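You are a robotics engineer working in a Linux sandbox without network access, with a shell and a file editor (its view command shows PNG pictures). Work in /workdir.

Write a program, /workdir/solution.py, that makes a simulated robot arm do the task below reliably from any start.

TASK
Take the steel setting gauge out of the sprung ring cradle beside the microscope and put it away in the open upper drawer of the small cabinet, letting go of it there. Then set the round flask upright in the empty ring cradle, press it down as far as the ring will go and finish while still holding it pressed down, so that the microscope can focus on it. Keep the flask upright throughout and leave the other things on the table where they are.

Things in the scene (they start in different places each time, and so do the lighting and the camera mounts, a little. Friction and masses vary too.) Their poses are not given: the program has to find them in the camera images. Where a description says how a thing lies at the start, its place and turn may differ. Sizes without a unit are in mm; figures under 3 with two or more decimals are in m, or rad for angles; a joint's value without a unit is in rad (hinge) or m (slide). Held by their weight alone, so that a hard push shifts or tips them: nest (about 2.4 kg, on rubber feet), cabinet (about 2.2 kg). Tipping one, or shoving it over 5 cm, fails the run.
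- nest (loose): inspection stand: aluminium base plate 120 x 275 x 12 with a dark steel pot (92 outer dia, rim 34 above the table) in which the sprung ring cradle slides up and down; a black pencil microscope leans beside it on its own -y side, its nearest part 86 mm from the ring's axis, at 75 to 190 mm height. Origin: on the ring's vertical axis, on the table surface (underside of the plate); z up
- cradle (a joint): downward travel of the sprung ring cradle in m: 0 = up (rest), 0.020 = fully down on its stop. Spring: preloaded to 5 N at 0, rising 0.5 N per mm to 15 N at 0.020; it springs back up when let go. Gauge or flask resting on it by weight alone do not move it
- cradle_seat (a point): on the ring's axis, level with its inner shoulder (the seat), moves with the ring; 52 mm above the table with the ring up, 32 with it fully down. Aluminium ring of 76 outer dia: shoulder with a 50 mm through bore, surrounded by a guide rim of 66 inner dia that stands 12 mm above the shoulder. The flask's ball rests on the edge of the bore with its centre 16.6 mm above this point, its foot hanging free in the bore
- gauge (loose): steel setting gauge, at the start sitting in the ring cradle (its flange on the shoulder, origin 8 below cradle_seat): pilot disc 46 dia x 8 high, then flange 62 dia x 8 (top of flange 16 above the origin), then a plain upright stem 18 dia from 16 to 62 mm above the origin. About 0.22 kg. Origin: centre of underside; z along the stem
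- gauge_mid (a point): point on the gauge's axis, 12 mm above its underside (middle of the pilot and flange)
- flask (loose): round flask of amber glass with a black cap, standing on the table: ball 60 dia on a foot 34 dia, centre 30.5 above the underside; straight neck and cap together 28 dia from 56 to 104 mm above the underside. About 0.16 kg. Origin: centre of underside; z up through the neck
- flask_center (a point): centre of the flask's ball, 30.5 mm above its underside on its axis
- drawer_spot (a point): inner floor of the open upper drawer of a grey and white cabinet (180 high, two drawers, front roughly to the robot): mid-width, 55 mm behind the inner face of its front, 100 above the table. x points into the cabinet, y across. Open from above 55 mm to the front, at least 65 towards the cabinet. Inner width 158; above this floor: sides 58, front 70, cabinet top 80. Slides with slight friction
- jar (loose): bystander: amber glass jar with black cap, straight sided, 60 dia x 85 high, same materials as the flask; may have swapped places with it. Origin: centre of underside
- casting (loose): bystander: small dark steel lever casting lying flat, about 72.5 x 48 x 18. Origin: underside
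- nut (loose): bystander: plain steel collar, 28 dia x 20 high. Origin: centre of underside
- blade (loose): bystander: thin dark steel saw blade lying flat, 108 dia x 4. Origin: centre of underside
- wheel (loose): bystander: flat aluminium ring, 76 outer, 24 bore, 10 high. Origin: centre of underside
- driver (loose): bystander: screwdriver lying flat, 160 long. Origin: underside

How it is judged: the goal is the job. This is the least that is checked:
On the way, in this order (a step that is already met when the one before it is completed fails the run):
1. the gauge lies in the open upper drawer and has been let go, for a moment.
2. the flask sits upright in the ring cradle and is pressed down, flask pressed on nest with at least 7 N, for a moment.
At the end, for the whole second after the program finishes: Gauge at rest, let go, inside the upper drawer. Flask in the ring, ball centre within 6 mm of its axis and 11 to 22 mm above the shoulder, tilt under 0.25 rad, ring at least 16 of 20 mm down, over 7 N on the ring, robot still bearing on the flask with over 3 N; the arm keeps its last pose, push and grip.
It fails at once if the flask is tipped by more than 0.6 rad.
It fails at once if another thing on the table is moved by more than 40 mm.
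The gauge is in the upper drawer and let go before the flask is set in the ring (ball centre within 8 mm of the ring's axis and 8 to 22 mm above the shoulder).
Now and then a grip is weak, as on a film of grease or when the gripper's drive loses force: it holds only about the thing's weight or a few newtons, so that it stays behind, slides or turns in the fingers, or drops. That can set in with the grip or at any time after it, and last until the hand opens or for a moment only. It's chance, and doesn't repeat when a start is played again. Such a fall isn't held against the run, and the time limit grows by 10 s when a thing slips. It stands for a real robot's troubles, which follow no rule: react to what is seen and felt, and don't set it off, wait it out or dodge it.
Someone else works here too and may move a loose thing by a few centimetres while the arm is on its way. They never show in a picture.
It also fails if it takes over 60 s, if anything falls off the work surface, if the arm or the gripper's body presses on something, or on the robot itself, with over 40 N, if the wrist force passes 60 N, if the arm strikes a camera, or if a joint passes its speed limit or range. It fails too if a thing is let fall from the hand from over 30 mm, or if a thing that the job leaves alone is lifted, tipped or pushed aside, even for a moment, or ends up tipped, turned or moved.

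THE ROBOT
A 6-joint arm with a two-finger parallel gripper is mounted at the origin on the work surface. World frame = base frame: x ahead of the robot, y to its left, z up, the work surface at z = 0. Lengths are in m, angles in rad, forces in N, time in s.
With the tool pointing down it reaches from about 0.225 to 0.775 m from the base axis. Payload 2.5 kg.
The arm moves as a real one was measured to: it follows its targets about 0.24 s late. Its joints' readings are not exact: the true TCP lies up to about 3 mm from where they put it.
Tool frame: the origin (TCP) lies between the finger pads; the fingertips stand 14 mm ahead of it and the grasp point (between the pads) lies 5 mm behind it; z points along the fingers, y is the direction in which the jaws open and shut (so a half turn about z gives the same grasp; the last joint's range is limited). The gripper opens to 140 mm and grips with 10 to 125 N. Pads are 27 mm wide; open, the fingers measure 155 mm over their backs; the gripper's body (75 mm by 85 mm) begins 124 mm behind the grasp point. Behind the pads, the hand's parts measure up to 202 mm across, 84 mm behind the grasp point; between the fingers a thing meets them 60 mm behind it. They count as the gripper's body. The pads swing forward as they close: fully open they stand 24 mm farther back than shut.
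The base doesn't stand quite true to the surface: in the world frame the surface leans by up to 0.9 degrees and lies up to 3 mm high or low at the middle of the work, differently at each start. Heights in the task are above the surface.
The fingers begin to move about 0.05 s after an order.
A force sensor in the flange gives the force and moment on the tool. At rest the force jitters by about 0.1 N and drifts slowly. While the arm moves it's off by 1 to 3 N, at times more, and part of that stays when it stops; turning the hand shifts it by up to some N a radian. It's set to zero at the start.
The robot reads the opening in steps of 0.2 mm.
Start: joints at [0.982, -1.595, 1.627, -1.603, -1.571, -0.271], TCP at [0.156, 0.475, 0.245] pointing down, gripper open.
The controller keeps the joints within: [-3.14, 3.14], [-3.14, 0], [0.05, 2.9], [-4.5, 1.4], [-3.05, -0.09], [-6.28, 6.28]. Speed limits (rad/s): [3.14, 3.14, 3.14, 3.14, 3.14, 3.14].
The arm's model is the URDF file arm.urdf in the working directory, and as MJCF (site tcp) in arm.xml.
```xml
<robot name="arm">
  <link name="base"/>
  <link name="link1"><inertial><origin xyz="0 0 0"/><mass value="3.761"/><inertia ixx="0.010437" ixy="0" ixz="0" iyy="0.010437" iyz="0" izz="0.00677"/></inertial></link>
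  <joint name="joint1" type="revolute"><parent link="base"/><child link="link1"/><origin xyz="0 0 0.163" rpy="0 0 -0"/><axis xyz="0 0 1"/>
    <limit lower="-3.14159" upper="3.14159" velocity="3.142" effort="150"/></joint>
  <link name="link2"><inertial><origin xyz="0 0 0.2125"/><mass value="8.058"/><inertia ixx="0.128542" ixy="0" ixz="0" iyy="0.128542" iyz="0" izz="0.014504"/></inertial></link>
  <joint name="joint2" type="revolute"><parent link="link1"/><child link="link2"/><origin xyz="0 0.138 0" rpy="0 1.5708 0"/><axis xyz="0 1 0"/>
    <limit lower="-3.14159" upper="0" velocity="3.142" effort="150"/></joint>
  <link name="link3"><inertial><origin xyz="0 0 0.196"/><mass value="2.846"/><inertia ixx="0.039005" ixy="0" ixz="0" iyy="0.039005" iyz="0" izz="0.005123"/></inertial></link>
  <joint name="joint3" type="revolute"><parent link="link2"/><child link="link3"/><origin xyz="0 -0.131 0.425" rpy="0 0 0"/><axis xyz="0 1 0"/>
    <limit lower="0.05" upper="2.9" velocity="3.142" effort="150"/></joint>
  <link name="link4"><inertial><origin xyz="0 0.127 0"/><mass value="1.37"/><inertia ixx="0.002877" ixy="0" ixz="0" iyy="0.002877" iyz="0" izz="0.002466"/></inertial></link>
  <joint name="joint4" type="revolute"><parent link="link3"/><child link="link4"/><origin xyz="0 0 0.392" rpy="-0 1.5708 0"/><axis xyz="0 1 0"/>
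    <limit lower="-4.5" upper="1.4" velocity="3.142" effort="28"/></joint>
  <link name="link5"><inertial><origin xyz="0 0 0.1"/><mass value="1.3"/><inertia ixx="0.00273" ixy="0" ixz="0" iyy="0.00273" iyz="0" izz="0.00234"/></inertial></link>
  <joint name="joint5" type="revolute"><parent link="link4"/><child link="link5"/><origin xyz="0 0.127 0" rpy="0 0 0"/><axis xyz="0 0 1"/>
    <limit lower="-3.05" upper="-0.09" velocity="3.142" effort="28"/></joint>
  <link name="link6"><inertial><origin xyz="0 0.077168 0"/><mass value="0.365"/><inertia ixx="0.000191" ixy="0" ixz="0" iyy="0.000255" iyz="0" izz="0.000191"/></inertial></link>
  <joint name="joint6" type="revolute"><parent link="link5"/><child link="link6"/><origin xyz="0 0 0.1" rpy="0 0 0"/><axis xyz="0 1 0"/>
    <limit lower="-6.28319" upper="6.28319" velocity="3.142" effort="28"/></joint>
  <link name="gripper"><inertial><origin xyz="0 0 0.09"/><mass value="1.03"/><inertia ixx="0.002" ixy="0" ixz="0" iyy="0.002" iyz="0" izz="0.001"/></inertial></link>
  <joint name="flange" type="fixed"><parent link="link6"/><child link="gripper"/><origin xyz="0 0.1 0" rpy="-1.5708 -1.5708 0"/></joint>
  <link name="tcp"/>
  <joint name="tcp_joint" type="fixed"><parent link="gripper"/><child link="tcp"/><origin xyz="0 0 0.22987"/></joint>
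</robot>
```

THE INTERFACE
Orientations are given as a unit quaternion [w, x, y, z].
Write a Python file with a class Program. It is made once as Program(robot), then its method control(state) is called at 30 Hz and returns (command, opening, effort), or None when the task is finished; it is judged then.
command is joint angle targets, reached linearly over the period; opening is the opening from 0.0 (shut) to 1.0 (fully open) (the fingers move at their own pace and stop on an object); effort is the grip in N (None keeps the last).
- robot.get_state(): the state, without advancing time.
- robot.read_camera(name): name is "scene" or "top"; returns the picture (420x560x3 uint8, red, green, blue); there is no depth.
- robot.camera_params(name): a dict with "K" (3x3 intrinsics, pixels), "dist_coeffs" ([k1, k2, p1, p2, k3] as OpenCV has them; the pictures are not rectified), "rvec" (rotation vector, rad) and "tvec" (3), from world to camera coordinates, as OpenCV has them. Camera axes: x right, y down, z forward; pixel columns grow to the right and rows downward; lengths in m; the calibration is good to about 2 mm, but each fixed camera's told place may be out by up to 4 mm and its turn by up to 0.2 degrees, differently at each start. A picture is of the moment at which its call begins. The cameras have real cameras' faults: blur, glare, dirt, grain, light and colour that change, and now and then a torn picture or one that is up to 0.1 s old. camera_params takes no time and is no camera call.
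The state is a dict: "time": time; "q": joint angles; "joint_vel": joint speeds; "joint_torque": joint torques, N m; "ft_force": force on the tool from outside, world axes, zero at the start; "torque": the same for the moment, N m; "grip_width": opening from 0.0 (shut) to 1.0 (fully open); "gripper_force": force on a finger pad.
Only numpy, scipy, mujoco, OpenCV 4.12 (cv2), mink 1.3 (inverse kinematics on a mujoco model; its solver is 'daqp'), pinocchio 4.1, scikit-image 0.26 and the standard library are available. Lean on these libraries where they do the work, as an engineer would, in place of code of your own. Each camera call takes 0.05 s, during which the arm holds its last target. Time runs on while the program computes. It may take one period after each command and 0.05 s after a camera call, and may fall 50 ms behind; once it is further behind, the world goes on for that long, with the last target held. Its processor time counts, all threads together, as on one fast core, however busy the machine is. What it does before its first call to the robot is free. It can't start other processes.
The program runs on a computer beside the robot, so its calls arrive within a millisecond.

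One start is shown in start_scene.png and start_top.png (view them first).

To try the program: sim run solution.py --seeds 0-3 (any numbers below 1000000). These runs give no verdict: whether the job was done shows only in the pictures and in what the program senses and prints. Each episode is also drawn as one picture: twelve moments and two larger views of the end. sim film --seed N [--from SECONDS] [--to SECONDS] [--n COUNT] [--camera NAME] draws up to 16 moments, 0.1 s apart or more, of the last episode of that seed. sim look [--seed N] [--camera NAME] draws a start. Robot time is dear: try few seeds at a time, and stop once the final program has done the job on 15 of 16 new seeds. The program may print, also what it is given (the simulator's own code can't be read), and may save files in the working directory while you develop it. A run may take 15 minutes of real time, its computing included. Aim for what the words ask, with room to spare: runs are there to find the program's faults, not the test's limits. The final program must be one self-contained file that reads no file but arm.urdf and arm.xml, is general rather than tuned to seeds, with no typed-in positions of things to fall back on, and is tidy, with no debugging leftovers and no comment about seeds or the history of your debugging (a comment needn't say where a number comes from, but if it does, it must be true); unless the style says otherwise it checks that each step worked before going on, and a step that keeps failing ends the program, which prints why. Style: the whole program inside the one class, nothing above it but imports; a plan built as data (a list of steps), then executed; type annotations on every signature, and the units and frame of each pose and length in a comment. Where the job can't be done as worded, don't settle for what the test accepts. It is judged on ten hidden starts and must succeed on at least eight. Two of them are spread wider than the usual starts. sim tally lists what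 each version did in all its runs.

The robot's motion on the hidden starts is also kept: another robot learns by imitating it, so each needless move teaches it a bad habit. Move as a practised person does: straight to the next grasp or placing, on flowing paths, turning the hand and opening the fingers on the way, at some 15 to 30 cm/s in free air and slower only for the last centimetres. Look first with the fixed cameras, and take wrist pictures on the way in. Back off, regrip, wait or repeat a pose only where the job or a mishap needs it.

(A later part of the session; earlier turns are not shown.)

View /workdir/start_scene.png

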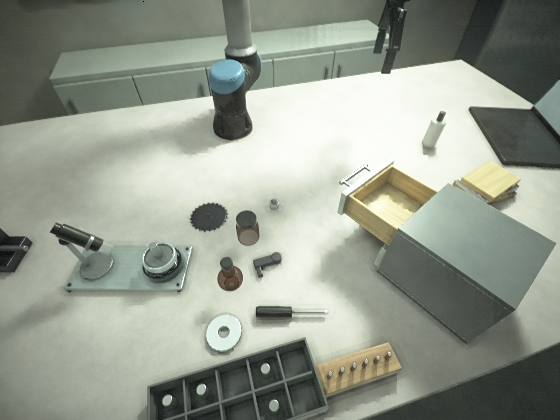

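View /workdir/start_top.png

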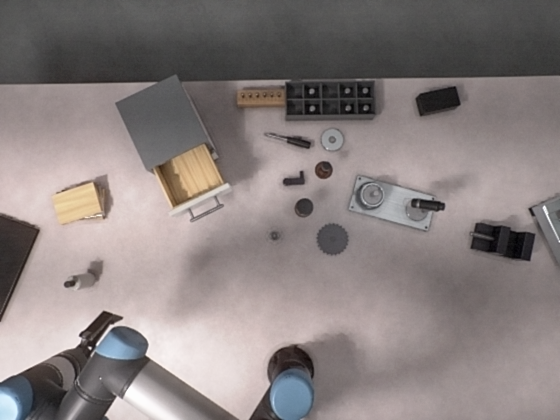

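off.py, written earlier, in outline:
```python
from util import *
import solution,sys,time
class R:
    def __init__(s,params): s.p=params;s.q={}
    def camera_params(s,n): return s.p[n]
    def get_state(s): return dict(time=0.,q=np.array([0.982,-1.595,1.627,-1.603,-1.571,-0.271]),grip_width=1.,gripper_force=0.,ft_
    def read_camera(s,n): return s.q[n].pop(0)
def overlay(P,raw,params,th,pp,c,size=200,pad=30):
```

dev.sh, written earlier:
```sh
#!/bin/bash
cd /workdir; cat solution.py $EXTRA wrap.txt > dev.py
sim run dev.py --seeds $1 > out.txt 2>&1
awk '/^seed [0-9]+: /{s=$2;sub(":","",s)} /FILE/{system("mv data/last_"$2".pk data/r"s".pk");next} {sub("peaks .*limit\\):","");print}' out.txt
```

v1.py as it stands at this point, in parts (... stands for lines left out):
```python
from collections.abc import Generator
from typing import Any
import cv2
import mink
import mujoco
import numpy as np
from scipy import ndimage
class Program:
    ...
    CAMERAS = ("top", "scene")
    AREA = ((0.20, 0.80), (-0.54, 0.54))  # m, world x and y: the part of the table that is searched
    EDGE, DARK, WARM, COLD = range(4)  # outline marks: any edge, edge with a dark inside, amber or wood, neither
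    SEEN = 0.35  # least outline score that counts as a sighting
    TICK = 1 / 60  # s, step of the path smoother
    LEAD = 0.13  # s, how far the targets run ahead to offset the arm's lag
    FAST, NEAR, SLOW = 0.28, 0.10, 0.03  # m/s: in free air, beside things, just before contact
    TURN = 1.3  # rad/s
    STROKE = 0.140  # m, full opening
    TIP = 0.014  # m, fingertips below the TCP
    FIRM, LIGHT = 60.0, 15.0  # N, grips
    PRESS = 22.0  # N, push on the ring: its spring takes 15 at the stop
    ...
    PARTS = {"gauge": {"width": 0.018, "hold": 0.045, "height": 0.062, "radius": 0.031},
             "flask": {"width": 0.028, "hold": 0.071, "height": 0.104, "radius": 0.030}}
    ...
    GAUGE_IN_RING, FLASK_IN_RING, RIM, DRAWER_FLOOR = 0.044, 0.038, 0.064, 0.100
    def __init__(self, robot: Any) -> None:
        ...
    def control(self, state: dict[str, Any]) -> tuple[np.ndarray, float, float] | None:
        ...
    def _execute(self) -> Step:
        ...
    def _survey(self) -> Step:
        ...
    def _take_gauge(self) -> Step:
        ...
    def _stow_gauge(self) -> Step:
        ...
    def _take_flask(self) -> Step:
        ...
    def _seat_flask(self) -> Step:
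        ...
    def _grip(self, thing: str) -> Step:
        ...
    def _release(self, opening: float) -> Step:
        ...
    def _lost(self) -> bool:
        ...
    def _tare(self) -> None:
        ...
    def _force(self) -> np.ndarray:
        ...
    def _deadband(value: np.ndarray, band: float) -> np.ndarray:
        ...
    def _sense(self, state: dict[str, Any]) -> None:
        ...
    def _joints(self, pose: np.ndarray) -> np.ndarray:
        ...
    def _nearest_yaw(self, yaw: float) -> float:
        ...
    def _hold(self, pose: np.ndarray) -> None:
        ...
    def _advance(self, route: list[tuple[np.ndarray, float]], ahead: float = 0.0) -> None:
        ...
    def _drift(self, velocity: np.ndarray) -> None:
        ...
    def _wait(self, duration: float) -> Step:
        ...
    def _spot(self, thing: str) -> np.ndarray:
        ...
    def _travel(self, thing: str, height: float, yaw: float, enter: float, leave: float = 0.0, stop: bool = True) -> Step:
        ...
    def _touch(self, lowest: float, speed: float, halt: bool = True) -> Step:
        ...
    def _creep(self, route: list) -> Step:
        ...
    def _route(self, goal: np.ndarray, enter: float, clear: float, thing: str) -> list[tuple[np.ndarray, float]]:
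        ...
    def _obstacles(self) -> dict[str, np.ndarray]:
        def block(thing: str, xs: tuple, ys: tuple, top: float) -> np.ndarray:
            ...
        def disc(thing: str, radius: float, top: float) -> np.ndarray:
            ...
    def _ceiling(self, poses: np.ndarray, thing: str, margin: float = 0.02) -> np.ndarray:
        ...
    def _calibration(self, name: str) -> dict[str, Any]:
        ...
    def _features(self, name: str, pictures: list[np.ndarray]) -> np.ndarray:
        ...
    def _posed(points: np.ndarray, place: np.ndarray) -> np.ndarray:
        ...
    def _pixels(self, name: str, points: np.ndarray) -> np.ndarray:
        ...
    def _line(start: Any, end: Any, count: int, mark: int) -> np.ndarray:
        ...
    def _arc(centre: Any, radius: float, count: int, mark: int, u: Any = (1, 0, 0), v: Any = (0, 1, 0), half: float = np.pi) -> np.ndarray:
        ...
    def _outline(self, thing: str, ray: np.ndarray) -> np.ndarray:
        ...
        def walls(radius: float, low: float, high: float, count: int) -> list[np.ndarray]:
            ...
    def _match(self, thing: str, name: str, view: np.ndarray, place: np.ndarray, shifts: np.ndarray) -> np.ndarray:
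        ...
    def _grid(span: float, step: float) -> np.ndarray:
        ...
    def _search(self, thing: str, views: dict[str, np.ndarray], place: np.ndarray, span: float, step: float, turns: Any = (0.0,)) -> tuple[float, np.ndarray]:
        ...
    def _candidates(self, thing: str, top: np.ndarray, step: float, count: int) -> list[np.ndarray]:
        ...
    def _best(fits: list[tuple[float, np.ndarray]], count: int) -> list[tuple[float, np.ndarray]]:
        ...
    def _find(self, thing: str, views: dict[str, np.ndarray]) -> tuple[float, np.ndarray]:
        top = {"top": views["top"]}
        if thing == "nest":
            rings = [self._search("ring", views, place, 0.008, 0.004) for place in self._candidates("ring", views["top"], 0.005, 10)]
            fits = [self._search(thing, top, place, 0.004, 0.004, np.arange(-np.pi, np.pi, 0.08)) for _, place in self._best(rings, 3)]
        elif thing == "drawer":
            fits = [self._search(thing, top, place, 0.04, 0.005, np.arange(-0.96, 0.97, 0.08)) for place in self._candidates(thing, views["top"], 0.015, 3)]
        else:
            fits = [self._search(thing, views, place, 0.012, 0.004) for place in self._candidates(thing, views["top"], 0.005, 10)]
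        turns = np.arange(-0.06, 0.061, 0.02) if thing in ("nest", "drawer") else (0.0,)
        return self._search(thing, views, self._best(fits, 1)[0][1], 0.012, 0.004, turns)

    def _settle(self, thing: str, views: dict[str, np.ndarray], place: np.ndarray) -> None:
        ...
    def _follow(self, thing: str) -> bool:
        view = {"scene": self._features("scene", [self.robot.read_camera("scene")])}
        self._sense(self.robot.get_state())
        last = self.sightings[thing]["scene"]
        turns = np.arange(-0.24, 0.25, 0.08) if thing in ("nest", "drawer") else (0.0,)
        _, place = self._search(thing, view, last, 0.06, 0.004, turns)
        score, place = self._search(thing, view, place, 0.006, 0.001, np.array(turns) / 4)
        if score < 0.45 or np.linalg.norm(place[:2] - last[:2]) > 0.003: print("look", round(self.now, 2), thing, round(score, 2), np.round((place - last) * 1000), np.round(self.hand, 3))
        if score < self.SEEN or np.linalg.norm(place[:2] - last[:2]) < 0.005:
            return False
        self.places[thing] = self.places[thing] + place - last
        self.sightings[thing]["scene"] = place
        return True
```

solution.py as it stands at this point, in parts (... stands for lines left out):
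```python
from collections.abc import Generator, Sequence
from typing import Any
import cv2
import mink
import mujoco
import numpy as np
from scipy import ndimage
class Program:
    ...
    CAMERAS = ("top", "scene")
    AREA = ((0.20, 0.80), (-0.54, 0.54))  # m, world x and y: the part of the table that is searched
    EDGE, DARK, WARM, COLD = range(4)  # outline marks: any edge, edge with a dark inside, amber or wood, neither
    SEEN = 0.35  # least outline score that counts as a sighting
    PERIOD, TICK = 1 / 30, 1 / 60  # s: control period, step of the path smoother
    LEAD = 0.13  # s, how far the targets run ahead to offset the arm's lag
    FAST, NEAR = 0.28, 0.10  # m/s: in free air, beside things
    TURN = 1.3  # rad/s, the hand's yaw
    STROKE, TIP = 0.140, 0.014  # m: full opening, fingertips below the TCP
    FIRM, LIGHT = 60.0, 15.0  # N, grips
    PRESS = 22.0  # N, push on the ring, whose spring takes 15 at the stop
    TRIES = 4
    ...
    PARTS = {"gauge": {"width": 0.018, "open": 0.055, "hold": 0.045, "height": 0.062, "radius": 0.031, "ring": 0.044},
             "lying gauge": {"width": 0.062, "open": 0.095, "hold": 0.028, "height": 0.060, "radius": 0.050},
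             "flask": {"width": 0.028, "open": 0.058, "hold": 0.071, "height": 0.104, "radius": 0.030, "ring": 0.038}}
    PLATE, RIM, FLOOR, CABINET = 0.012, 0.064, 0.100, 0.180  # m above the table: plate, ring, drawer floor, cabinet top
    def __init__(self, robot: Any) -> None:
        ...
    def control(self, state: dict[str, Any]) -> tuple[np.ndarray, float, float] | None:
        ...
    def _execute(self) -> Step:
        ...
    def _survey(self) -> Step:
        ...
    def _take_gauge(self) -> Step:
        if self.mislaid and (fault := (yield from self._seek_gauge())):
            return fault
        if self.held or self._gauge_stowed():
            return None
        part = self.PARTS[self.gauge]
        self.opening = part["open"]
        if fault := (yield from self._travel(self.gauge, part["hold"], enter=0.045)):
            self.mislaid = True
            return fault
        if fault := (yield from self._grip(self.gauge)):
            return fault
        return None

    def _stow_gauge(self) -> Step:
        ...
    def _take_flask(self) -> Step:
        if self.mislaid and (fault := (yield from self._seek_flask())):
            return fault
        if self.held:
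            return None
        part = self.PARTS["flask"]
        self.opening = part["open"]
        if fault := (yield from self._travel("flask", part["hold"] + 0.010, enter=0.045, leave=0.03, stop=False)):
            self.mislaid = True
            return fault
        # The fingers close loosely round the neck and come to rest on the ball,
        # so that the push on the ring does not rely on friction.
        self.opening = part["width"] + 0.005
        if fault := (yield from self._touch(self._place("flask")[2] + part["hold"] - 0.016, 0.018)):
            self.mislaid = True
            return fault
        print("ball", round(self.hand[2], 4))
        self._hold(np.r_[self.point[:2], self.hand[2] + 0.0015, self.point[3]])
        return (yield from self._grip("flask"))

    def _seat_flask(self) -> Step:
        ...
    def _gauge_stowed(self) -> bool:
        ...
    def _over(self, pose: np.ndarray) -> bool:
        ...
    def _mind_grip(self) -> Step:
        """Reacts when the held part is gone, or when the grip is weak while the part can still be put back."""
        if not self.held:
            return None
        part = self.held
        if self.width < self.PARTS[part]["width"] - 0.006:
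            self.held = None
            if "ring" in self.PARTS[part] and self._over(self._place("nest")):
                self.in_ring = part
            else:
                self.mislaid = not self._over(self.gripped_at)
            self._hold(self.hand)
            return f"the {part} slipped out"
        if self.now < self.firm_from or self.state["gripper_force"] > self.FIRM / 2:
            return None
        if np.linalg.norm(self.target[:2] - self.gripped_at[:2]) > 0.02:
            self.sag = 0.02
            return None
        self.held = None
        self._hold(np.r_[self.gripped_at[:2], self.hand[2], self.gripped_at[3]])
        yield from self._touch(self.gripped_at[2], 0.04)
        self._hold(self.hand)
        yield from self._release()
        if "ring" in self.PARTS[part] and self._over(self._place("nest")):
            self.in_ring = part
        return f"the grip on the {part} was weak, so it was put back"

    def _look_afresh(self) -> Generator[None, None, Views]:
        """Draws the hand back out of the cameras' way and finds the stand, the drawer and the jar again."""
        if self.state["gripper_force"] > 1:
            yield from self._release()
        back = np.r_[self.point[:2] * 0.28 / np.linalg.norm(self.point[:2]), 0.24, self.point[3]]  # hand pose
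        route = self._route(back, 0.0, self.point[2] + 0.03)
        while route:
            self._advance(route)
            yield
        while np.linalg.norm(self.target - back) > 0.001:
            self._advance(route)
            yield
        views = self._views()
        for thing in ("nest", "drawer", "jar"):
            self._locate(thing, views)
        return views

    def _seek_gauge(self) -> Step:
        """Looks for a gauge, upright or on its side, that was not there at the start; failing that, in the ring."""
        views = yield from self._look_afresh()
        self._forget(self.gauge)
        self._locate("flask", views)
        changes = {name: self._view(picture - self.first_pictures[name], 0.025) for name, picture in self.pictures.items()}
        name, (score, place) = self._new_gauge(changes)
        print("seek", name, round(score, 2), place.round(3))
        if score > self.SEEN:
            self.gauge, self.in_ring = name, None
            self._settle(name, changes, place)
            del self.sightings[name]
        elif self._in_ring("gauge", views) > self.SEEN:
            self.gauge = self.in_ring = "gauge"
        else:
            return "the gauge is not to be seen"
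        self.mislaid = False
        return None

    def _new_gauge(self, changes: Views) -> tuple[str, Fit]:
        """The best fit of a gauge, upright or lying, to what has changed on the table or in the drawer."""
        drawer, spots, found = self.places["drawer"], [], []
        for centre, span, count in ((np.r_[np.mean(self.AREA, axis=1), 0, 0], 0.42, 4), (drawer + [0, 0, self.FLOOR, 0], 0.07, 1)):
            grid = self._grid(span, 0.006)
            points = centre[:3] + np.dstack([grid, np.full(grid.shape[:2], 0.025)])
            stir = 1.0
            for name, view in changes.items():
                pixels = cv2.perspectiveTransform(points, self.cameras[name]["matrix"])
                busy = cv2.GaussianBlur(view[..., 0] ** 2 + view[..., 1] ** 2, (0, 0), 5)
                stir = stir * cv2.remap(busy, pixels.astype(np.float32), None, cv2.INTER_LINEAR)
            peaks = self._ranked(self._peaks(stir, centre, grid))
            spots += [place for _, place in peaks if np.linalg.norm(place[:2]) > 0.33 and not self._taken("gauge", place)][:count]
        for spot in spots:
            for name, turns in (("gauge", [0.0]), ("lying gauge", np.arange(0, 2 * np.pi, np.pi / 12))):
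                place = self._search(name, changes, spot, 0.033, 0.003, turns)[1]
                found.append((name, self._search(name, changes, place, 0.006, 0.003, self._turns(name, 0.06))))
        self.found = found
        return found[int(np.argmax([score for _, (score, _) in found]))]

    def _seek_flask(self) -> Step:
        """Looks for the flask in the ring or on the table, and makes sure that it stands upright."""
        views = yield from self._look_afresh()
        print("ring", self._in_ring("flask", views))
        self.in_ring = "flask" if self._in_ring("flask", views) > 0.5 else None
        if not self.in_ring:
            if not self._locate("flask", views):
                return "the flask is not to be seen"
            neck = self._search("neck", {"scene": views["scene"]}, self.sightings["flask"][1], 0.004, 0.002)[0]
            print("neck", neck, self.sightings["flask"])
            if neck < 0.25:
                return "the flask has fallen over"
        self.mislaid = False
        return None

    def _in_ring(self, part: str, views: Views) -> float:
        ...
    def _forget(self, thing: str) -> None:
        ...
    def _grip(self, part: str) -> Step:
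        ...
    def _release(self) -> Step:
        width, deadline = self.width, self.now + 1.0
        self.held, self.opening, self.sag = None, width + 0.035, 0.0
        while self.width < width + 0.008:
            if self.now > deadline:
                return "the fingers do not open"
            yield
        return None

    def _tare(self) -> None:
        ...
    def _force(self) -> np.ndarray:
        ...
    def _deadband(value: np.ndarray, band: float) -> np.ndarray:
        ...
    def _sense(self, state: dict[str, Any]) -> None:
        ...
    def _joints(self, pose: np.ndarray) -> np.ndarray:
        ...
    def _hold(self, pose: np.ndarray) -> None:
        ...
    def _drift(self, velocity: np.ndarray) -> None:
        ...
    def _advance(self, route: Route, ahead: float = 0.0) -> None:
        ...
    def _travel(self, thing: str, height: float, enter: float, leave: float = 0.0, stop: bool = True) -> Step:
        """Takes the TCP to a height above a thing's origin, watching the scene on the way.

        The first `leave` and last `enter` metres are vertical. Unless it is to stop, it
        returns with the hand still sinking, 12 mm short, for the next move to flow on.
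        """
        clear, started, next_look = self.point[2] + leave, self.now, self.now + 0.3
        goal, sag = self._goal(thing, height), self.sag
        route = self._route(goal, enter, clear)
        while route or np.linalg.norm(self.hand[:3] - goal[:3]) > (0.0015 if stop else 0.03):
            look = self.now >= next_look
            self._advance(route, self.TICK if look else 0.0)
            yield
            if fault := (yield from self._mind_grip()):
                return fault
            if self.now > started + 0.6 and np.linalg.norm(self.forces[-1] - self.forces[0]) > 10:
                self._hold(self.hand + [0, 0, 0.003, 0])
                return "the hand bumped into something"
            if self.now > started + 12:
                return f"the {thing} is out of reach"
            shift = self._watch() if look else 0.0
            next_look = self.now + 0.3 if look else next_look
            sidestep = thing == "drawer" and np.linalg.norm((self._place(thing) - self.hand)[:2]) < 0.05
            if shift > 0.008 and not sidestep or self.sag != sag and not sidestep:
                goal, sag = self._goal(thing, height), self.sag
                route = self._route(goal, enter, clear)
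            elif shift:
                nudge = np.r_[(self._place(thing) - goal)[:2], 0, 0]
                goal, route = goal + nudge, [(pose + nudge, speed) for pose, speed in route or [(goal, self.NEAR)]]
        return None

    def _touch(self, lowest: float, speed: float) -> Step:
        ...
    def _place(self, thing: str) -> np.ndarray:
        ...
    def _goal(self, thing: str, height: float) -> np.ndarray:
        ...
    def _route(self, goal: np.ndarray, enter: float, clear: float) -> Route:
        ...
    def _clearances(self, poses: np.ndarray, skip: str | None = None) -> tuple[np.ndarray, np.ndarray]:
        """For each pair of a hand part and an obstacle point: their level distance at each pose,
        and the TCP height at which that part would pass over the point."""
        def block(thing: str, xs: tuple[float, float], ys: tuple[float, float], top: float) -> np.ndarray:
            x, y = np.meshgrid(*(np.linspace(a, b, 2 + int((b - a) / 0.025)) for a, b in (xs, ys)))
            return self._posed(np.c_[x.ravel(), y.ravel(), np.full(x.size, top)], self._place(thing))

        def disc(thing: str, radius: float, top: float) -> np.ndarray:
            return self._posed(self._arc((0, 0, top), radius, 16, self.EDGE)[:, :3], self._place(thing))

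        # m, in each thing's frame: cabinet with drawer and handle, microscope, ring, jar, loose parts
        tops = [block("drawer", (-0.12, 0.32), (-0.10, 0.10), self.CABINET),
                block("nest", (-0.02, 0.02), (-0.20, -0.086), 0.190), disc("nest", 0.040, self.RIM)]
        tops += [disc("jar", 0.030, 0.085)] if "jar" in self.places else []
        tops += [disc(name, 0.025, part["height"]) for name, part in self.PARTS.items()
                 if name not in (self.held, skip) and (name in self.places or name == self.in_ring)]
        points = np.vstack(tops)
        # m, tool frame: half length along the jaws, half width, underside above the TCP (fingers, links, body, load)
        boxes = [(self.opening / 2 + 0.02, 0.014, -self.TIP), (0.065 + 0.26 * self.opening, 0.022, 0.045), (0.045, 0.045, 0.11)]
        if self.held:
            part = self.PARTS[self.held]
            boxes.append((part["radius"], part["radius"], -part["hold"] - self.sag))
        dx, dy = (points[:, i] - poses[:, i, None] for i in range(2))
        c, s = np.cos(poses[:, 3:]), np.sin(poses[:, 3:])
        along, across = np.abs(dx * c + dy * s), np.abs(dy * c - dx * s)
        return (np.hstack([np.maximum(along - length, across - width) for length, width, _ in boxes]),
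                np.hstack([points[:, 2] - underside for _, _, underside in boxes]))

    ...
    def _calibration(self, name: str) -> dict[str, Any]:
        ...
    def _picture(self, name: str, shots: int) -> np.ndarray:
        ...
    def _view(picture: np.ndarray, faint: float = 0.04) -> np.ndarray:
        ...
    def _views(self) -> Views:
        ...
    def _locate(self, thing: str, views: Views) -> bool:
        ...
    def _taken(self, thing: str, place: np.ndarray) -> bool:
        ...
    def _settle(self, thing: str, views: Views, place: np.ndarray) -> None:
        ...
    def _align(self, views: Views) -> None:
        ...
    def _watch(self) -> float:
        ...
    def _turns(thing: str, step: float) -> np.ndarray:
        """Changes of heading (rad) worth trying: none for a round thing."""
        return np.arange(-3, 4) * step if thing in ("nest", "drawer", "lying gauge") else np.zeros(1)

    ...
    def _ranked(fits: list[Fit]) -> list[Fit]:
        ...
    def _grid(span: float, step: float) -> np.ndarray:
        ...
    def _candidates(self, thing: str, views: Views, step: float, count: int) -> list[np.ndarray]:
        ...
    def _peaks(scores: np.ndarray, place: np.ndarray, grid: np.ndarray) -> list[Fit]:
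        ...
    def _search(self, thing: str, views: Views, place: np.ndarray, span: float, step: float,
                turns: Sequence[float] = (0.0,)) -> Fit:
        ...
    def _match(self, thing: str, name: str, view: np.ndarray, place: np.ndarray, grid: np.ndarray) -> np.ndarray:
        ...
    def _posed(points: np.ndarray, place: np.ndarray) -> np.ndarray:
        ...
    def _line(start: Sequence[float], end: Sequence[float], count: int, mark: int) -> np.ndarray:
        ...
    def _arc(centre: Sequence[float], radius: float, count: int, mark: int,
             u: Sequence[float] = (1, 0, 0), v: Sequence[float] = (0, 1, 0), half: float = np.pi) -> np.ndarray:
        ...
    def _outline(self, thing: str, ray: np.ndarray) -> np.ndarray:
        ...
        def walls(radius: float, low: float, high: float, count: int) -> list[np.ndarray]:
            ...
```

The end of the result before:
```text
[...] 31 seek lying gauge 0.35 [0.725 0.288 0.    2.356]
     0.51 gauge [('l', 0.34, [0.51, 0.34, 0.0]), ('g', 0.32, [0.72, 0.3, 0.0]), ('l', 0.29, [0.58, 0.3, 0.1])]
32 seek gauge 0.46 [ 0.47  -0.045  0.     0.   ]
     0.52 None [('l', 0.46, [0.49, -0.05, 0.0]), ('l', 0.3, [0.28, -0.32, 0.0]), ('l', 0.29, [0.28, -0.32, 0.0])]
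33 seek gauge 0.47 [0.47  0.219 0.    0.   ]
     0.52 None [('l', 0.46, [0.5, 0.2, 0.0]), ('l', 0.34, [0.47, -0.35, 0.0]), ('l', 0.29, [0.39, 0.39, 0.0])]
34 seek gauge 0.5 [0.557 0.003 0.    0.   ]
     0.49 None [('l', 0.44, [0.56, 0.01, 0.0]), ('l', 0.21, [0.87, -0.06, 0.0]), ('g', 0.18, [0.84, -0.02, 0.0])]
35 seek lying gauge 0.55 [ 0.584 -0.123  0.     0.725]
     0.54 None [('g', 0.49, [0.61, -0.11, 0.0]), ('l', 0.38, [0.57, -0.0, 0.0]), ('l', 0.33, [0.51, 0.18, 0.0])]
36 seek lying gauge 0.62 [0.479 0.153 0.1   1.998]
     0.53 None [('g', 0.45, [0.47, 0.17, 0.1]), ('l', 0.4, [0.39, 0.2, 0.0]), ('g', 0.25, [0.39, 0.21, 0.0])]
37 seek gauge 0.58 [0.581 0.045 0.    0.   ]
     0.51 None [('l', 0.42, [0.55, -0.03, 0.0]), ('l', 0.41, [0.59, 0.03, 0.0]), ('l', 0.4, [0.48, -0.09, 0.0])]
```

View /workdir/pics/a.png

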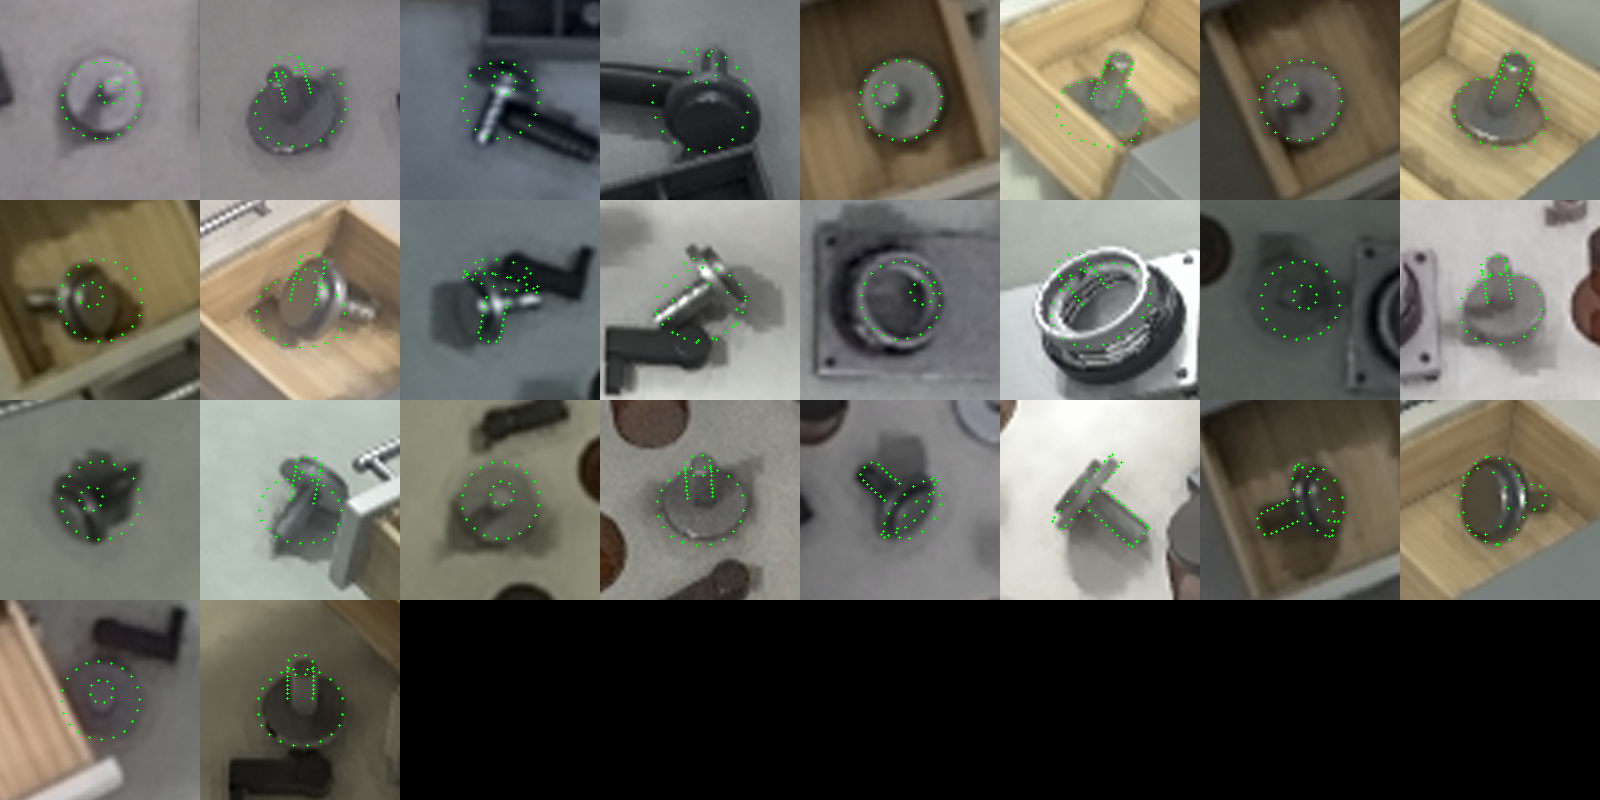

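```bash
cd /workdir; cat > sw.py <<'E'
from off import *
import itertools
from multiprocessing import Pool
# rough true flange position (x,y,z) and pose
T={25:('U',.57,-.185,0),26:('L',.79,-.012,0),27:('U',.489,.312,.1),28:('U',.556,.294,.1),29:('L',.526,.2,.1),30:('L',.59,.09,0),32:('U',.47,-.045,0),33:('L',.48,.21,0),34:('U',.557,.003,0),35:('L',.59,-.12,0),36:('L',.479,.153,.1),37:('U',.581,.045,0)}
def run(s):
    d=pickle.load(open(f'drops/r{s}.pk','rb'));pics=d['pics'];i=[i for i,p in enumerate(pics) if p[1]=='top'][2]
    r=R(d['params']);r.q={c:[p[2] for p in pics[:4]+pics[i:i+4] if p[1]==c] for c in('top','scene')}
    P=solution.Program(r);list(P._survey());P._views();out={}
    for diff,faint in itertools.product((0,1),(.012,.025,.05,.1)):
        ch={n:P._view(p-diff*P.first_pictures[n],faint) for n,p in P.pictures.items()}
        spot=np.array([*T[s][1:],0.]);res=[]
        for name,turns in (("gauge",[0.]),("lying gauge",np.arange(0,6.28,np.pi/18))):
            res.append(P._search(name,ch,spot,.03,.002,turns))
        out[diff,faint]=res
    return out
O=dict(zip(T,Pool(4).map(run,T)))
for k in O[25]:
    print(k,' '.join('%s%+.2f'%(T[s][0],(O[s][k][0][0]-O[s][k][1][0])) for s in sorted(T,key=lambda s:T[s][0])), '|',' '.join('%.1f'%O[s][k][1][1][3] for s in T if T[s][0]=='L'))
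E
OMP_NUM_THREADS=1 python sw.py
```

```text
(0, 0.012) L-0.01 L-0.05 L-0.04 L+0.01 L-0.03 L-0.23 U+0.00 U+0.15 U+0.03 U+0.02 U+0.06 U+0.14 | 2.8 2.4 5.1 3.0 0.7 1.9
(0, 0.025) L-0.03 L-0.06 L-0.05 L+0.02 L-0.06 L-0.24 U+0.01 U+0.17 U+0.05 U+0.02 U+0.06 U+0.18 | 2.8 2.4 4.9 3.0 0.7 1.9
(0, 0.05) L-0.06 L-0.05 L-0.07 L+0.03 L-0.09 L-0.23 U+0.02 U+0.19 U+0.07 U+0.02 U+0.06 U+0.18 | 2.8 2.4 4.9 3.1 0.7 1.9
(0, 0.1) L-0.07 L-0.02 L-0.07 L+0.04 L-0.11 L-0.19 U+0.02 U+0.21 U+0.08 U+0.00 U+0.05 U+0.15 | 2.8 2.4 4.9 3.1 0.7 1.9
(1, 0.012) L+0.07 L+0.01 L-0.06 L+0.02 L-0.03 L-0.18 U+0.01 U+0.16 U-0.00 U+0.03 U+0.04 U+0.20 | 2.8 2.8 2.8 3.0 0.7 1.9
(1, 0.025) L+0.06 L+0.01 L-0.06 L+0.02 L-0.06 L-0.20 U+0.01 U+0.19 U+0.03 U+0.02 U+0.05 U+0.19 | 2.8 2.8 3.3 2.3 0.7 1.9
(1, 0.05) L+0.04 L+0.02 L-0.05 L+0.03 L-0.09 L-0.21 U+0.01 U+0.21 U+0.04 U+0.02 U+0.06 U+0.18 | 2.8 2.6 3.3 2.3 0.7 1.9
(1, 0.1) L+0.02 L+0.02 L-0.04 L+0.03 L-0.11 L-0.18 U+0.02 U+0.21 U+0.05 U+0.00 U+0.04 U+0.16 | 2.8 2.6 0.5 3.1 0.7 1.9
```

```bash
cd /workdir; python - <<'E'
s=open('solution.py').read()
def rep(a,b):
    global s
    assert s.count(a)==1,a
    s=s.replace(a,b)
def between(a,b,new): rep(s[s.index(a):s.index(b)],new)
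between('''        changes = {name: self._view(picture -''','''    def _seek_flask''','''        changes = {name: self._view(picture - self.first_pictures[name], 0.025) for name, picture in self.pictures.items()}
        score, place = self._ranked([self._fit_gauge(changes, spot, 0.003)[1] for spot in self._changed_spots(changes)])[0]
        print("seek", round(score, 2), place.round(3))
        if score > 0.4:
            self.gauge, (_, place) = self._fit_gauge(views, place, 0.002)
            self.places[self.gauge], self.in_ring = place, None
            print(self.gauge, place.round(3))
        elif self._in_ring("gauge", views) > self.SEEN:
            self.gauge = self.in_ring = "gauge"
        else:
            return "the gauge is not to be seen"
        self.mislaid = False
        return None

    def _changed_spots(self, changes: Views) -> list[np.ndarray]:
        """The places on the table and in the drawer, clear of the arm, where both cameras see most new edges."""
        table, drawer = np.r_[np.mean(self.AREA, axis=1), 0, 0], self.places["drawer"] + [0, 0, self.FLOOR, 0]
        busy = {name: cv2.GaussianBlur(view[..., 0] ** 2 + view[..., 1] ** 2, (0, 0), 5) for name, view in changes.items()}
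        spots = []
        for centre, span, count in ((table, 0.45, 4), (drawer, 0.07, 1)):
            grid, stir = self._grid(span, 0.006), 1.0
            points = centre[:3] + np.dstack([grid, np.full(grid.shape[:2], 0.025)])  # m, world: at the gauge's half height
            for name, image in busy.items():
                pixels = cv2.perspectiveTransform(points, self.cameras[name]["matrix"]).astype(np.float32)
                stir = stir * cv2.remap(image, pixels, None, cv2.INTER_LINEAR)
            peaks = self._ranked(self._peaks(stir, centre, grid))
            spots += [place for _, place in peaks if np.linalg.norm(place[:2]) > 0.33 and not self._taken("gauge", place)][:count]
        return spots

    def _fit_gauge(self, views: Views, place: np.ndarray, step: float) -> tuple[str, Fit]:
        """Whether the gauge near a place is upright or lying, and its best fit."""
        upright = self._search("gauge", views, place, 0.033, step)
        lying = self._search("lying gauge", views, place, 0.033, step, np.arange(0, 2 * np.pi, np.pi / 18))
        return ("gauge", upright) if upright[0] > lying[0] else ("lying gauge", lying)

''')
rep('''if thing in ("nest", "drawer", "lying gauge") else''','''if thing in ("nest", "drawer") else''')
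rep('''        self.opening = part["open"]
        if fault := (yield from self._travel(self.gauge''','''        if fault := (yield from self._travel(self.gauge''')
rep('''        self.opening = part["open"]
        if fault := (yield from self._travel("flask"''','''        if fault := (yield from self._travel("flask"''')
rep('''        goal, sag = self._goal(thing, height), self.sag
        route = self._route(goal, enter, clear)
        while route or np.linalg.norm(self.hand[:3] - goal[:3]) > (0.0015 if stop else 0.03):
''','''        start, goal, sag = self.hand, self._goal(thing, height), self.sag
        route = self._route(goal, enter, clear)
        while route or np.linalg.norm(self.hand[:3] - goal[:3]) > (0.0015 if stop else 0.03):
            if thing in self.PARTS and (self._over(goal) or not self._over(start)):
                self.opening = self.PARTS[thing]["open"]
''')
rep('''        route = self._route(back, 0.0, self.point[2] + 0.03)
        while route:
            self._advance(route)
            yield
        while np.linalg.norm(self.target - back) > 0.001:
''','''        route = self._route(back, 0.0, self.point[2] + 0.03)
        while route or np.linalg.norm(self.target - back) > 0.001:
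''')
rep('''        """For each pair of a hand part and an obstacle point: their level distance at each pose,
        and the TCP height at which that part would pass over the point."""
''','''        """For each pair of a hand part and an obstacle point: their level distance at each hand pose,
        and the TCP height at which that part would pass over the point. The fingers are set for `skip`,
        which is then no obstacle."""
        opening = self.PARTS[skip]["open"] if skip else min(self.opening, 0.1)

''')
rep('(self.opening / 2 + 0.02, 0.014, -self.TIP), (0.065 + 0.26 * self.opening,','(opening / 2 + 0.02, 0.014, -self.TIP), (0.065 + 0.26 * opening,')
rep('''        self.held, self.opening, self.sag = None, width + 0.035, 0.0''','''        self.held, self.opening, self.sag = None, width + 0.028, 0.0''')
open('solution.py','w').write(s)
E
OMP_NUM_THREADS=1 python off.py | grep -v "\[\]" | paste - - ; EXTRA=drop.txt ./dev.sh 24,25,30,34,35,37 | grep -v -e printed: -e drawn| cut -c1-260
```

```text
25 seek 0.45 [ 0.575 -0.183  0.     0.   ]	gauge [ 0.575 -0.185  0.     0.   ]
26 seek 0.46 [ 0.785 -0.015  0.     0.   ]	lying gauge [ 0.793 -0.013  0.     2.793]
27 seek 0.59 [0.489 0.312 0.1   0.344]	gauge [0.489 0.312 0.1   0.344]
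28 seek 0.51 [0.556 0.294 0.1   0.469]	gauge [0.552 0.292 0.1   0.469]
29 seek 0.48 [0.526 0.201 0.1   0.428]	lying gauge [0.538 0.191 0.1   2.696]
30 seek 0.4 [0.605 0.099 0.    3.316]	lying gauge [0.579 0.095 0.    4.887]
31 seek 0.34 [0.512 0.339 0.    0.698]	32 seek 0.48 [ 0.47  -0.045  0.     0.   ]
gauge [ 0.47  -0.045  0.     0.   ]	33 seek 0.47 [0.47  0.219 0.    0.   ]
gauge [0.47  0.219 0.    0.   ]	34 seek 0.5 [0.557 0.003 0.    0.   ]
gauge [0.559 0.005 0.    0.   ]	35 seek 0.54 [ 0.584 -0.123  0.     0.698]
lying gauge [ 0.582 -0.123  0.     0.698]	36 seek 0.62 [0.473 0.156 0.1   1.764]
lying gauge [0.475 0.16  0.1   1.938]	37 seek 0.55 [0.581 0.045 0.    0.   ]
gauge [0.573 0.043 0.    0.   ]	
seed 24: ran (24.7 s, 1.97 s of it while the program computed)
   {'wrist_N': 21.53, 'joint_speed': 0.34}
    DROP 6.49 [ 0.545  0.084  0.21  -0.561]
    6.8 s: could not put the gauge in the drawer: the gauge slipped out
    seek 0.54 [0.632 0.114 0.    0.   ]
    gauge [0.632 0.114 0.    0.   ]
    11.6 s: could not take the gauge: the fingers closed to 32 mm
    seek 0.54 [0.638 0.108 0.    2.618]
    lying gauge [0.638 0.108 0.    2.618]
    16.8 s: could not put the gauge in the drawer: the lying gauge slipped out
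    17.5 s: could not put the gauge in the drawer: the lying gauge slipped out
    17.6 s: could not take the gauge: the fingers closed to 53 mm
    seek 0.52 [0.632 0.102 0.    2.967]
    lying gauge [0.626 0.11  0.    8.901]
    23.4 s: could not put the gauge in the drawer: the lying gauge slipped out
    Giving up after 4 tries to put the gauge in the drawer.
    WEAK [6.56] [6.78] 0.0
seed 25: ran (23.68 s, 0.95 s of it while the program computed)
   {'wrist_N': 18.7, 'joint_speed': 0.52}
    DROP 6.32 [ 0.592 -0.195  0.171 -0.317]
    6.6 s: could not put the gauge in the drawer: the gauge slipped out
    seek 0.45 [ 0.578 -0.186  0.     0.   ]
    gauge [ 0.576 -0.182  0.     0.   ]
    floor 0.018
    ball 0.0666
    seat [ 0.0001  0.0235  0.0008 -0.0019] [-2.8  0.3 20.9]
    22.4 s: done, pressing with 21 N
    WEAK [ 6.38 17.93] [ 6.58 21.98] 0.0
seed 30: ran (23.14 s, 2.64 s of it while the program computed)
   {'wrist_N': 23.0, 'joint_speed': 0.58}
    DROP 7.12 [ 0.533  0.053  0.219 -0.646]
    7.4 s: could not put the gauge in the drawer: the gauge slipped out
    seek 0.6 [0.452 0.183 0.    2.793]
    lying gauge [0.454 0.185 0.    2.793]
    11.3 s: could not take the gauge: the hand bumped into something
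    seek 0.61 [0.452 0.186 0.    2.793]
    lying gauge [0.452 0.184 0.    2.793]
    14.9 s: could not take the gauge: the hand bumped into something
    seek 0.62 [0.449 0.177 0.    2.618]
    lying gauge [0.449 0.177 0.    2.618]
    18.5 s: could not take the gauge: the hand bumped into something
    seek 0.63 [0.431 0.147 0.    2.618]
    lying gauge [0.431 0.151 0.    2.618]
    21.8 s: could not take the gauge: the hand bumped into something
    Giving up after 4 tries to take the gauge.
    WEAK [5.49 7.19] [5.49 7.32] 0.0
seed 34: ran (22.91 s, 0.96 s of it while the program computed)
   {'wrist_N': 18.33, 'joint_speed': 0.57}
    DROP 6.22 [ 0.534 -0.067  0.191 -0.297]
    6.5 s: could not put the gauge in the drawer: the gauge slipped out
    seek 0.51 [0.557 0.003 0.    0.   ]
    gauge [0.559 0.005 0.    0.   ]
    floor 0.0207
    ball 0.0647
    seat [-0.0046  0.0225 -0.0011 -0.0014] [-3.1  0.7 21. ]
    21.6 s: done, pressing with 21 N
    WEAK [ 6.34 17.49] [ 6.51 19.74] 0.0
seed 35: ran (29.6 s, 1.3 s of it while the program computed)
   {'wrist_N': 20.43, 'joint_speed': 0.48}; upsets: ['flask was moved 22 mm at 2.5 s']
    moved 2.8 flask [ 0.82 -0.13  0.9 ] [  4. -22.   0.   0.] [ 0.344 -0.05   0.176  0.077]
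    moved 3.18 flask [0.82 0.91 0.91] [0. 0. 0. 0.] [ 0.366 -0.118  0.179  0.127]
    DROP 7.22 [ 0.494 -0.126  0.204 -0.259]
    7.5 s: could not put the gauge in the drawer: the gauge slipped out
    seek 0.51 [ 0.587 -0.123  0.     0.873]
    lying gauge [ 0.587 -0.123  0.     0.873]
    12.3 s: could not take the gauge: the fingers closed to 56 mm
    seek 0.53 [ 0.59  -0.126  0.     0.873]
    lying gauge [ 0.586 -0.122  0.     6.981]
    floor 0.003
    ball 0.0665
    seat [-0.0021  0.0236 -0.0013 -0.0024] [-2.9  0.6 21.1]
    28.3 s: done, pressing with 21 N
    WEAK [ 7.33 24.88] [ 7.5  26.93] 0.0
seed 37: ran (22.69 s, 0.82 s of it while the program computed)
   {'wrist_N': 20.52, 'joint_speed': 0.55}
    DROP 6.4 [ 0.588 -0.075  0.206 -0.327]
    6.8 s: could not put the gauge in the drawer: the gauge slipped out
    seek 0.55 [0.581 0.045 0.    0.   ]
    gauge [0.573 0.043 0.    0.   ]
    floor 0.0182
    ball 0.0696
    seat [ 0.0035  0.0252 -0.0032 -0.0029] [-3.  -0.8 20.6]
    21.4 s: done, pressing with 21 N
    WEAK [6.47] [6.63] 0.0
6 run
```

```bash
cd /workdir; python - <<'E'
s=open('solution.py').read()
a='''            self.held = None
            if "ring" in'''
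assert a in s
s=s.replace(a,'''            self.held, self.sag = None, 0.0
            if "ring" in''')
open('solution.py','w').write(s)
E
EXTRA=drop.txt ./dev.sh 24,35 | grep -v -e printed: -e drawn| cut -c1-260;  EXTRA=dropf.txt ./dev.sh 38-43 | grep -v -e printed: | cut -c1-260
```

```text
seed 24: ran (24.71 s, 2.14 s of it while the program computed)
   {'wrist_N': 17.04, 'joint_speed': 0.34}
    DROP 6.5 [ 0.545  0.084  0.21  -0.561]
    6.8 s: could not put the gauge in the drawer: the gauge slipped out
    seek 0.52 [0.653 0.111 0.    2.793]
    lying gauge [0.651 0.111 0.    2.793]
    12.1 s: could not put the gauge in the drawer: the lying gauge slipped out
    12.2 s: could not take the gauge: the fingers closed to 44 mm
    seek 0.52 [0.587 0.102 0.    2.793]
    lying gauge [0.587 0.102 0.    2.793]
    17.9 s: could not put the gauge in the drawer: the lying gauge slipped out
    17.9 s: could not take the gauge: the fingers closed to 53 mm
    seek 0.49 [0.569 0.087 0.    0.   ]
    lying gauge [0.589 0.083 0.    2.967]
    23.4 s: could not put the gauge in the drawer: the lying gauge slipped out
    Giving up after 4 tries to put the gauge in the drawer.
    WEAK [6.57] [6.78] 0.0
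seed 35: ran (24.79 s, 0.88 s of it while the program computed)
   {'wrist_N': 20.4, 'joint_speed': 0.48}; upsets: ['flask was moved 22 mm at 2.5 s']
    moved 2.84 flask [ 0.82 -0.14  0.9 ] [  4. -22.   0.   0.] [ 0.347 -0.059  0.175  0.083]
    moved 3.23 flask [0.82 0.92 0.92] [0. 0. 0. 0.] [ 0.369 -0.127  0.178  0.133]
    DROP 7.22 [ 0.494 -0.126  0.204 -0.259]
    7.5 s: could not put the gauge in the drawer: the gauge slipped out
    seek 0.48 [ 0.584 -0.12   0.     0.698]
    lying gauge [ 0.584 -0.118  0.     0.698]
    floor 0.003
    ball 0.0665
    seat [-0.0021  0.0236 -0.0013 -0.0025] [-2.9  0.9 21.4]
    23.5 s: done, pressing with 21 N
    WEAK [ 7.34 19.74] [ 7.51 23.19] 0.0
2 run
seed 38: ran (28.46 s, 1.43 s of it while the program computed)
   {'wrist_N': 22.68, 'joint_speed': 0.42}; upsets: ['cabinet was moved 34 mm at 8.4 s']
    moved 8.69 drawer [0.54 0.24 0.45] [  3. -35.   0.  20.] [ 0.529  0.355  0.188 -1.267]
    floor -0.0077
    moved 11.11 drawer [0.54 0.36 0.39] [  1.   4.   0. -20.] [ 0.531  0.319  0.157 -1.267]
    ball 0.0696
    DROP 15.22 [ 0.524 -0.229  0.132  0.075]
    15.5 s: could not press the flask down in the ring: the flask slipped out
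    ring 0.26698169112205505
    neck 0.3162536919116974 (0.5629153847694397, array([ 0.458     , -0.192     ,  0.        , -0.44751998]))
    moved 18.35 flask [0.56 0.03 0.4 ] [-20.  25.   0.   0.] [ 0.253 -0.14   0.261  0.074]
    moved 18.77 flask [0.56 0.39 0.39] [0. 1. 0. 0.] [ 0.306 -0.154  0.248  0.075]
    moved 19.92 flask [0.56 0.24 0.38] [ 22. -15.   0.   0.] [ 0.44  -0.169  0.105  0.074]
    moved 20.3 flask [0.56 0.41 0.41] [ 0. -1.  0.  0.] [ 0.439 -0.169  0.093  0.074]
    ball 0.0707
    23.9 s: could not press the flask down in the ring: the flask slipped out
    ball 0.0729
    24.0 s: could not take the flask: the fingers closed to 20 mm
    ring 0.2654069662094116
    neck 0.09756332635879517 (0.43563857674598694, array([ 0.48      , -0.238     ,  0.        , -0.44751998]))
    25.6 s: could not take the flask: the flask has fallen over
    ring 0.26616379618644714
    neck -0.15165381133556366 (0.44349291920661926, array([ 0.484     , -0.238     ,  0.        , -0.44751998]))
    26.1 s: could not take the flask: the flask has fallen over
    ring 0.2704036831855774
    neck -0.15717396140098572 (0.43868061900138855, array([ 0.478     , -0.24      ,  0.        , -0.44751998]))
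    26.7 s: could not take the flask: the flask has fallen over
    Giving up after 4 tries to take the flask.
    WEAK [15.01] [15.52] 0.0
seed 39: ran (20.01 s, 1.31 s of it while the program computed)
   {'wrist_N': 15.95, 'joint_speed': 0.3}
    floor 0.0078
    ball 0.0683
    DROP 14.46 [ 0.58  -0.21   0.165 -0.268]
    14.8 s: could not press the flask down in the ring: the flask slipped out
    ring 0.15915341675281525
    neck -0.04226432740688324 (0.4908420741558075, array([ 0.59      , -0.14      ,  0.        , -0.19118446]))
    16.8 s: could not take the flask: the flask has fallen over
    ring 0.15536420047283173
    neck -0.044482141733169556 (0.49996399879455566, array([ 0.59      , -0.14      ,  0.        , -0.19118446]))
    17.3 s: could not take the flask: the flask has fallen over
    ring 0.1592569649219513
    neck -0.056446000933647156 (0.4975466728210449, array([ 0.59      , -0.14      ,  0.        , -0.19118446]))
    17.8 s: could not take the flask: the flask has fallen over
    ring 0.16069281101226807
    neck -0.06168198585510254 (0.4952310621738434, array([ 0.59      , -0.14      ,  0.        , -0.19118446]))
    18.3 s: could not take the flask: the flask has fallen over
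    Giving up after 4 tries to take the flask.
    WEAK [14.52] [14.74] 0.0
seed 40: ran (18.94 s, 1.51 s of it while the program computed)
   {'wrist_N': 11.76, 'joint_speed': 0.52}
    floor -0.0052
    ball 0.0683
    DROP 13.66 [ 0.573 -0.08   0.109 -0.265]
    14.0 s: could not press the flask down in the ring: the flask slipped out
    ring 0.07662227749824524
    neck 0.06724680960178375 (0.6344549655914307, array([ 0.556     , -0.13      ,  0.        , -0.23554498]))
    15.4 s: could not take the flask: the flask has fallen over
    ring 0.06657499819993973
    neck 0.03766736388206482 (0.6294507384300232, array([ 0.556     , -0.13      ,  0.        , -0.23554498]))
    16.1 s: could not take the flask: the flask has fallen over
    ring 0.06544362753629684
    neck 0.14384327828884125 (0.6316165924072266, array([ 0.552     , -0.13      ,  0.        , -0.23554498]))
    16.6 s: could not take the flask: the flask has fallen over
    ring 0.0680207759141922
    neck 0.11079975962638855 (0.6318098902702332, array([ 0.554     , -0.13      ,  0.        , -0.23554498]))
    17.2 s: could not take the flask: the flask has fallen over
    Giving up after 4 tries to take the flask.
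    WEAK [13.72] [13.96] 0.0
seed 41: ran (18.9 s, 0.28 s of it while the program computed)
   {'wrist_N': 35.96, 'joint_speed': 0.45}; upsets: ['flask was moved 15 mm at 2.6 s']
    moved 2.85 flask [0.94 0.12 0.93] [  1. -15.   0.   0.] [ 0.411 -0.031  0.175  0.025]
    moved 3.23 flask [0.94 0.93 0.93] [0. 0. 0. 0.] [ 0.442 -0.096  0.178  0.068]
    floor -0.0077
    ball 0.0725
    DROP 14.53 [ 0.549 -0.203  0.152  0.191]
    seat [ 0.0337  0.0132  0.0011 -0.0028] [-1.  -2.9 24.4]
    17.6 s: done, pressing with 24 N
    WEAK [14.6] [14.77] 0.0
seed 42: ran (20.3 s, 1.38 s of it while the program computed)
   {'wrist_N': 14.54, 'joint_speed': 0.38}
    floor 0.0061
    ball 0.0696
    DROP 14.68 [ 0.603 -0.217  0.145  0.112]
    15.0 s: could not press the flask down in the ring: the flask slipped out
    ring 0.2596854865550995
    neck -0.09919548034667969 (0.5454844832420349, array([ 0.59      , -0.154     ,  0.        , -0.19118446]))
    17.0 s: could not take the flask: the flask has fallen over
    ring 0.259696364402771
    neck -0.09413859248161316 (0.5463501811027527, array([ 0.59      , -0.154     ,  0.        , -0.19118446]))
    17.5 s: could not take the flask: the flask has fallen over
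    ring 0.2586645483970642
    neck -0.1053539291024208 (0.5434848666191101, array([ 0.59      , -0.154     ,  0.        , -0.19118446]))
    18.0 s: could not take the flask: the flask has fallen over
    ring 0.25896456837654114
    neck -0.10376054793596268 (0.5450833439826965, array([ 0.59      , -0.154     ,  0.        , -0.19118446]))
    18.5 s: could not take the flask: the flask has fallen over
    Giving up after 4 tries to take the flask.
    WEAK [14.75] [15.] 0.0
seed 43: ran (27.76 s, 0.86 s of it while the program computed)
   {'wrist_N': 34.22, 'joint_speed': 0.46}
    floor -0.0039
    ball 0.0707
    13.4 s: could not press the flask down in the ring: the grip on the flask was weak, so it was put back
    ball 0.0701
    DROP 15.63 [ 0.631 -0.076  0.128  0.211]
    15.9 s: could not press the flask down in the ring: the flask slipped out
    ring 0.26633220911026
    neck 0.28557515144348145 (0.5642420649528503, array([ 0.568     , -0.12      ,  0.        , -0.23554498]))
    ball 0.0713
    21.0 s: could not press the flask down in the ring: the flask slipped out
    ball 0.0746
    21.1 s: could not take the flask: the fingers closed to 13 mm
    ring 0.2404767870903015
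    neck 0.3552379012107849 (0.5960138440132141, array([ 0.573     , -0.129     ,  0.        , -0.19118446]))
    ball 0.0707
    26.5 s: could not press the flask down in the ring: the flask slipped out
    Giving up after 4 tries to press the flask down in the ring.
    WEAK [13.17 15.75 26.46] [13.23 15.95 26.46] 0.0
seed 38 drawn, picture: /workdir/pics/film_93_38.png
seed 39 drawn, picture: /workdir/pics/film_93_39.png
seed 40 drawn, picture: /workdir/pics/film_93_40.png
seed 41 drawn, picture: /workdir/pics/film_93_41.png
seed 42 drawn, picture: /workdir/pics/film_93_42.png
seed 43 drawn, picture: /workdir/pics/film_93_43.png
6 run
```

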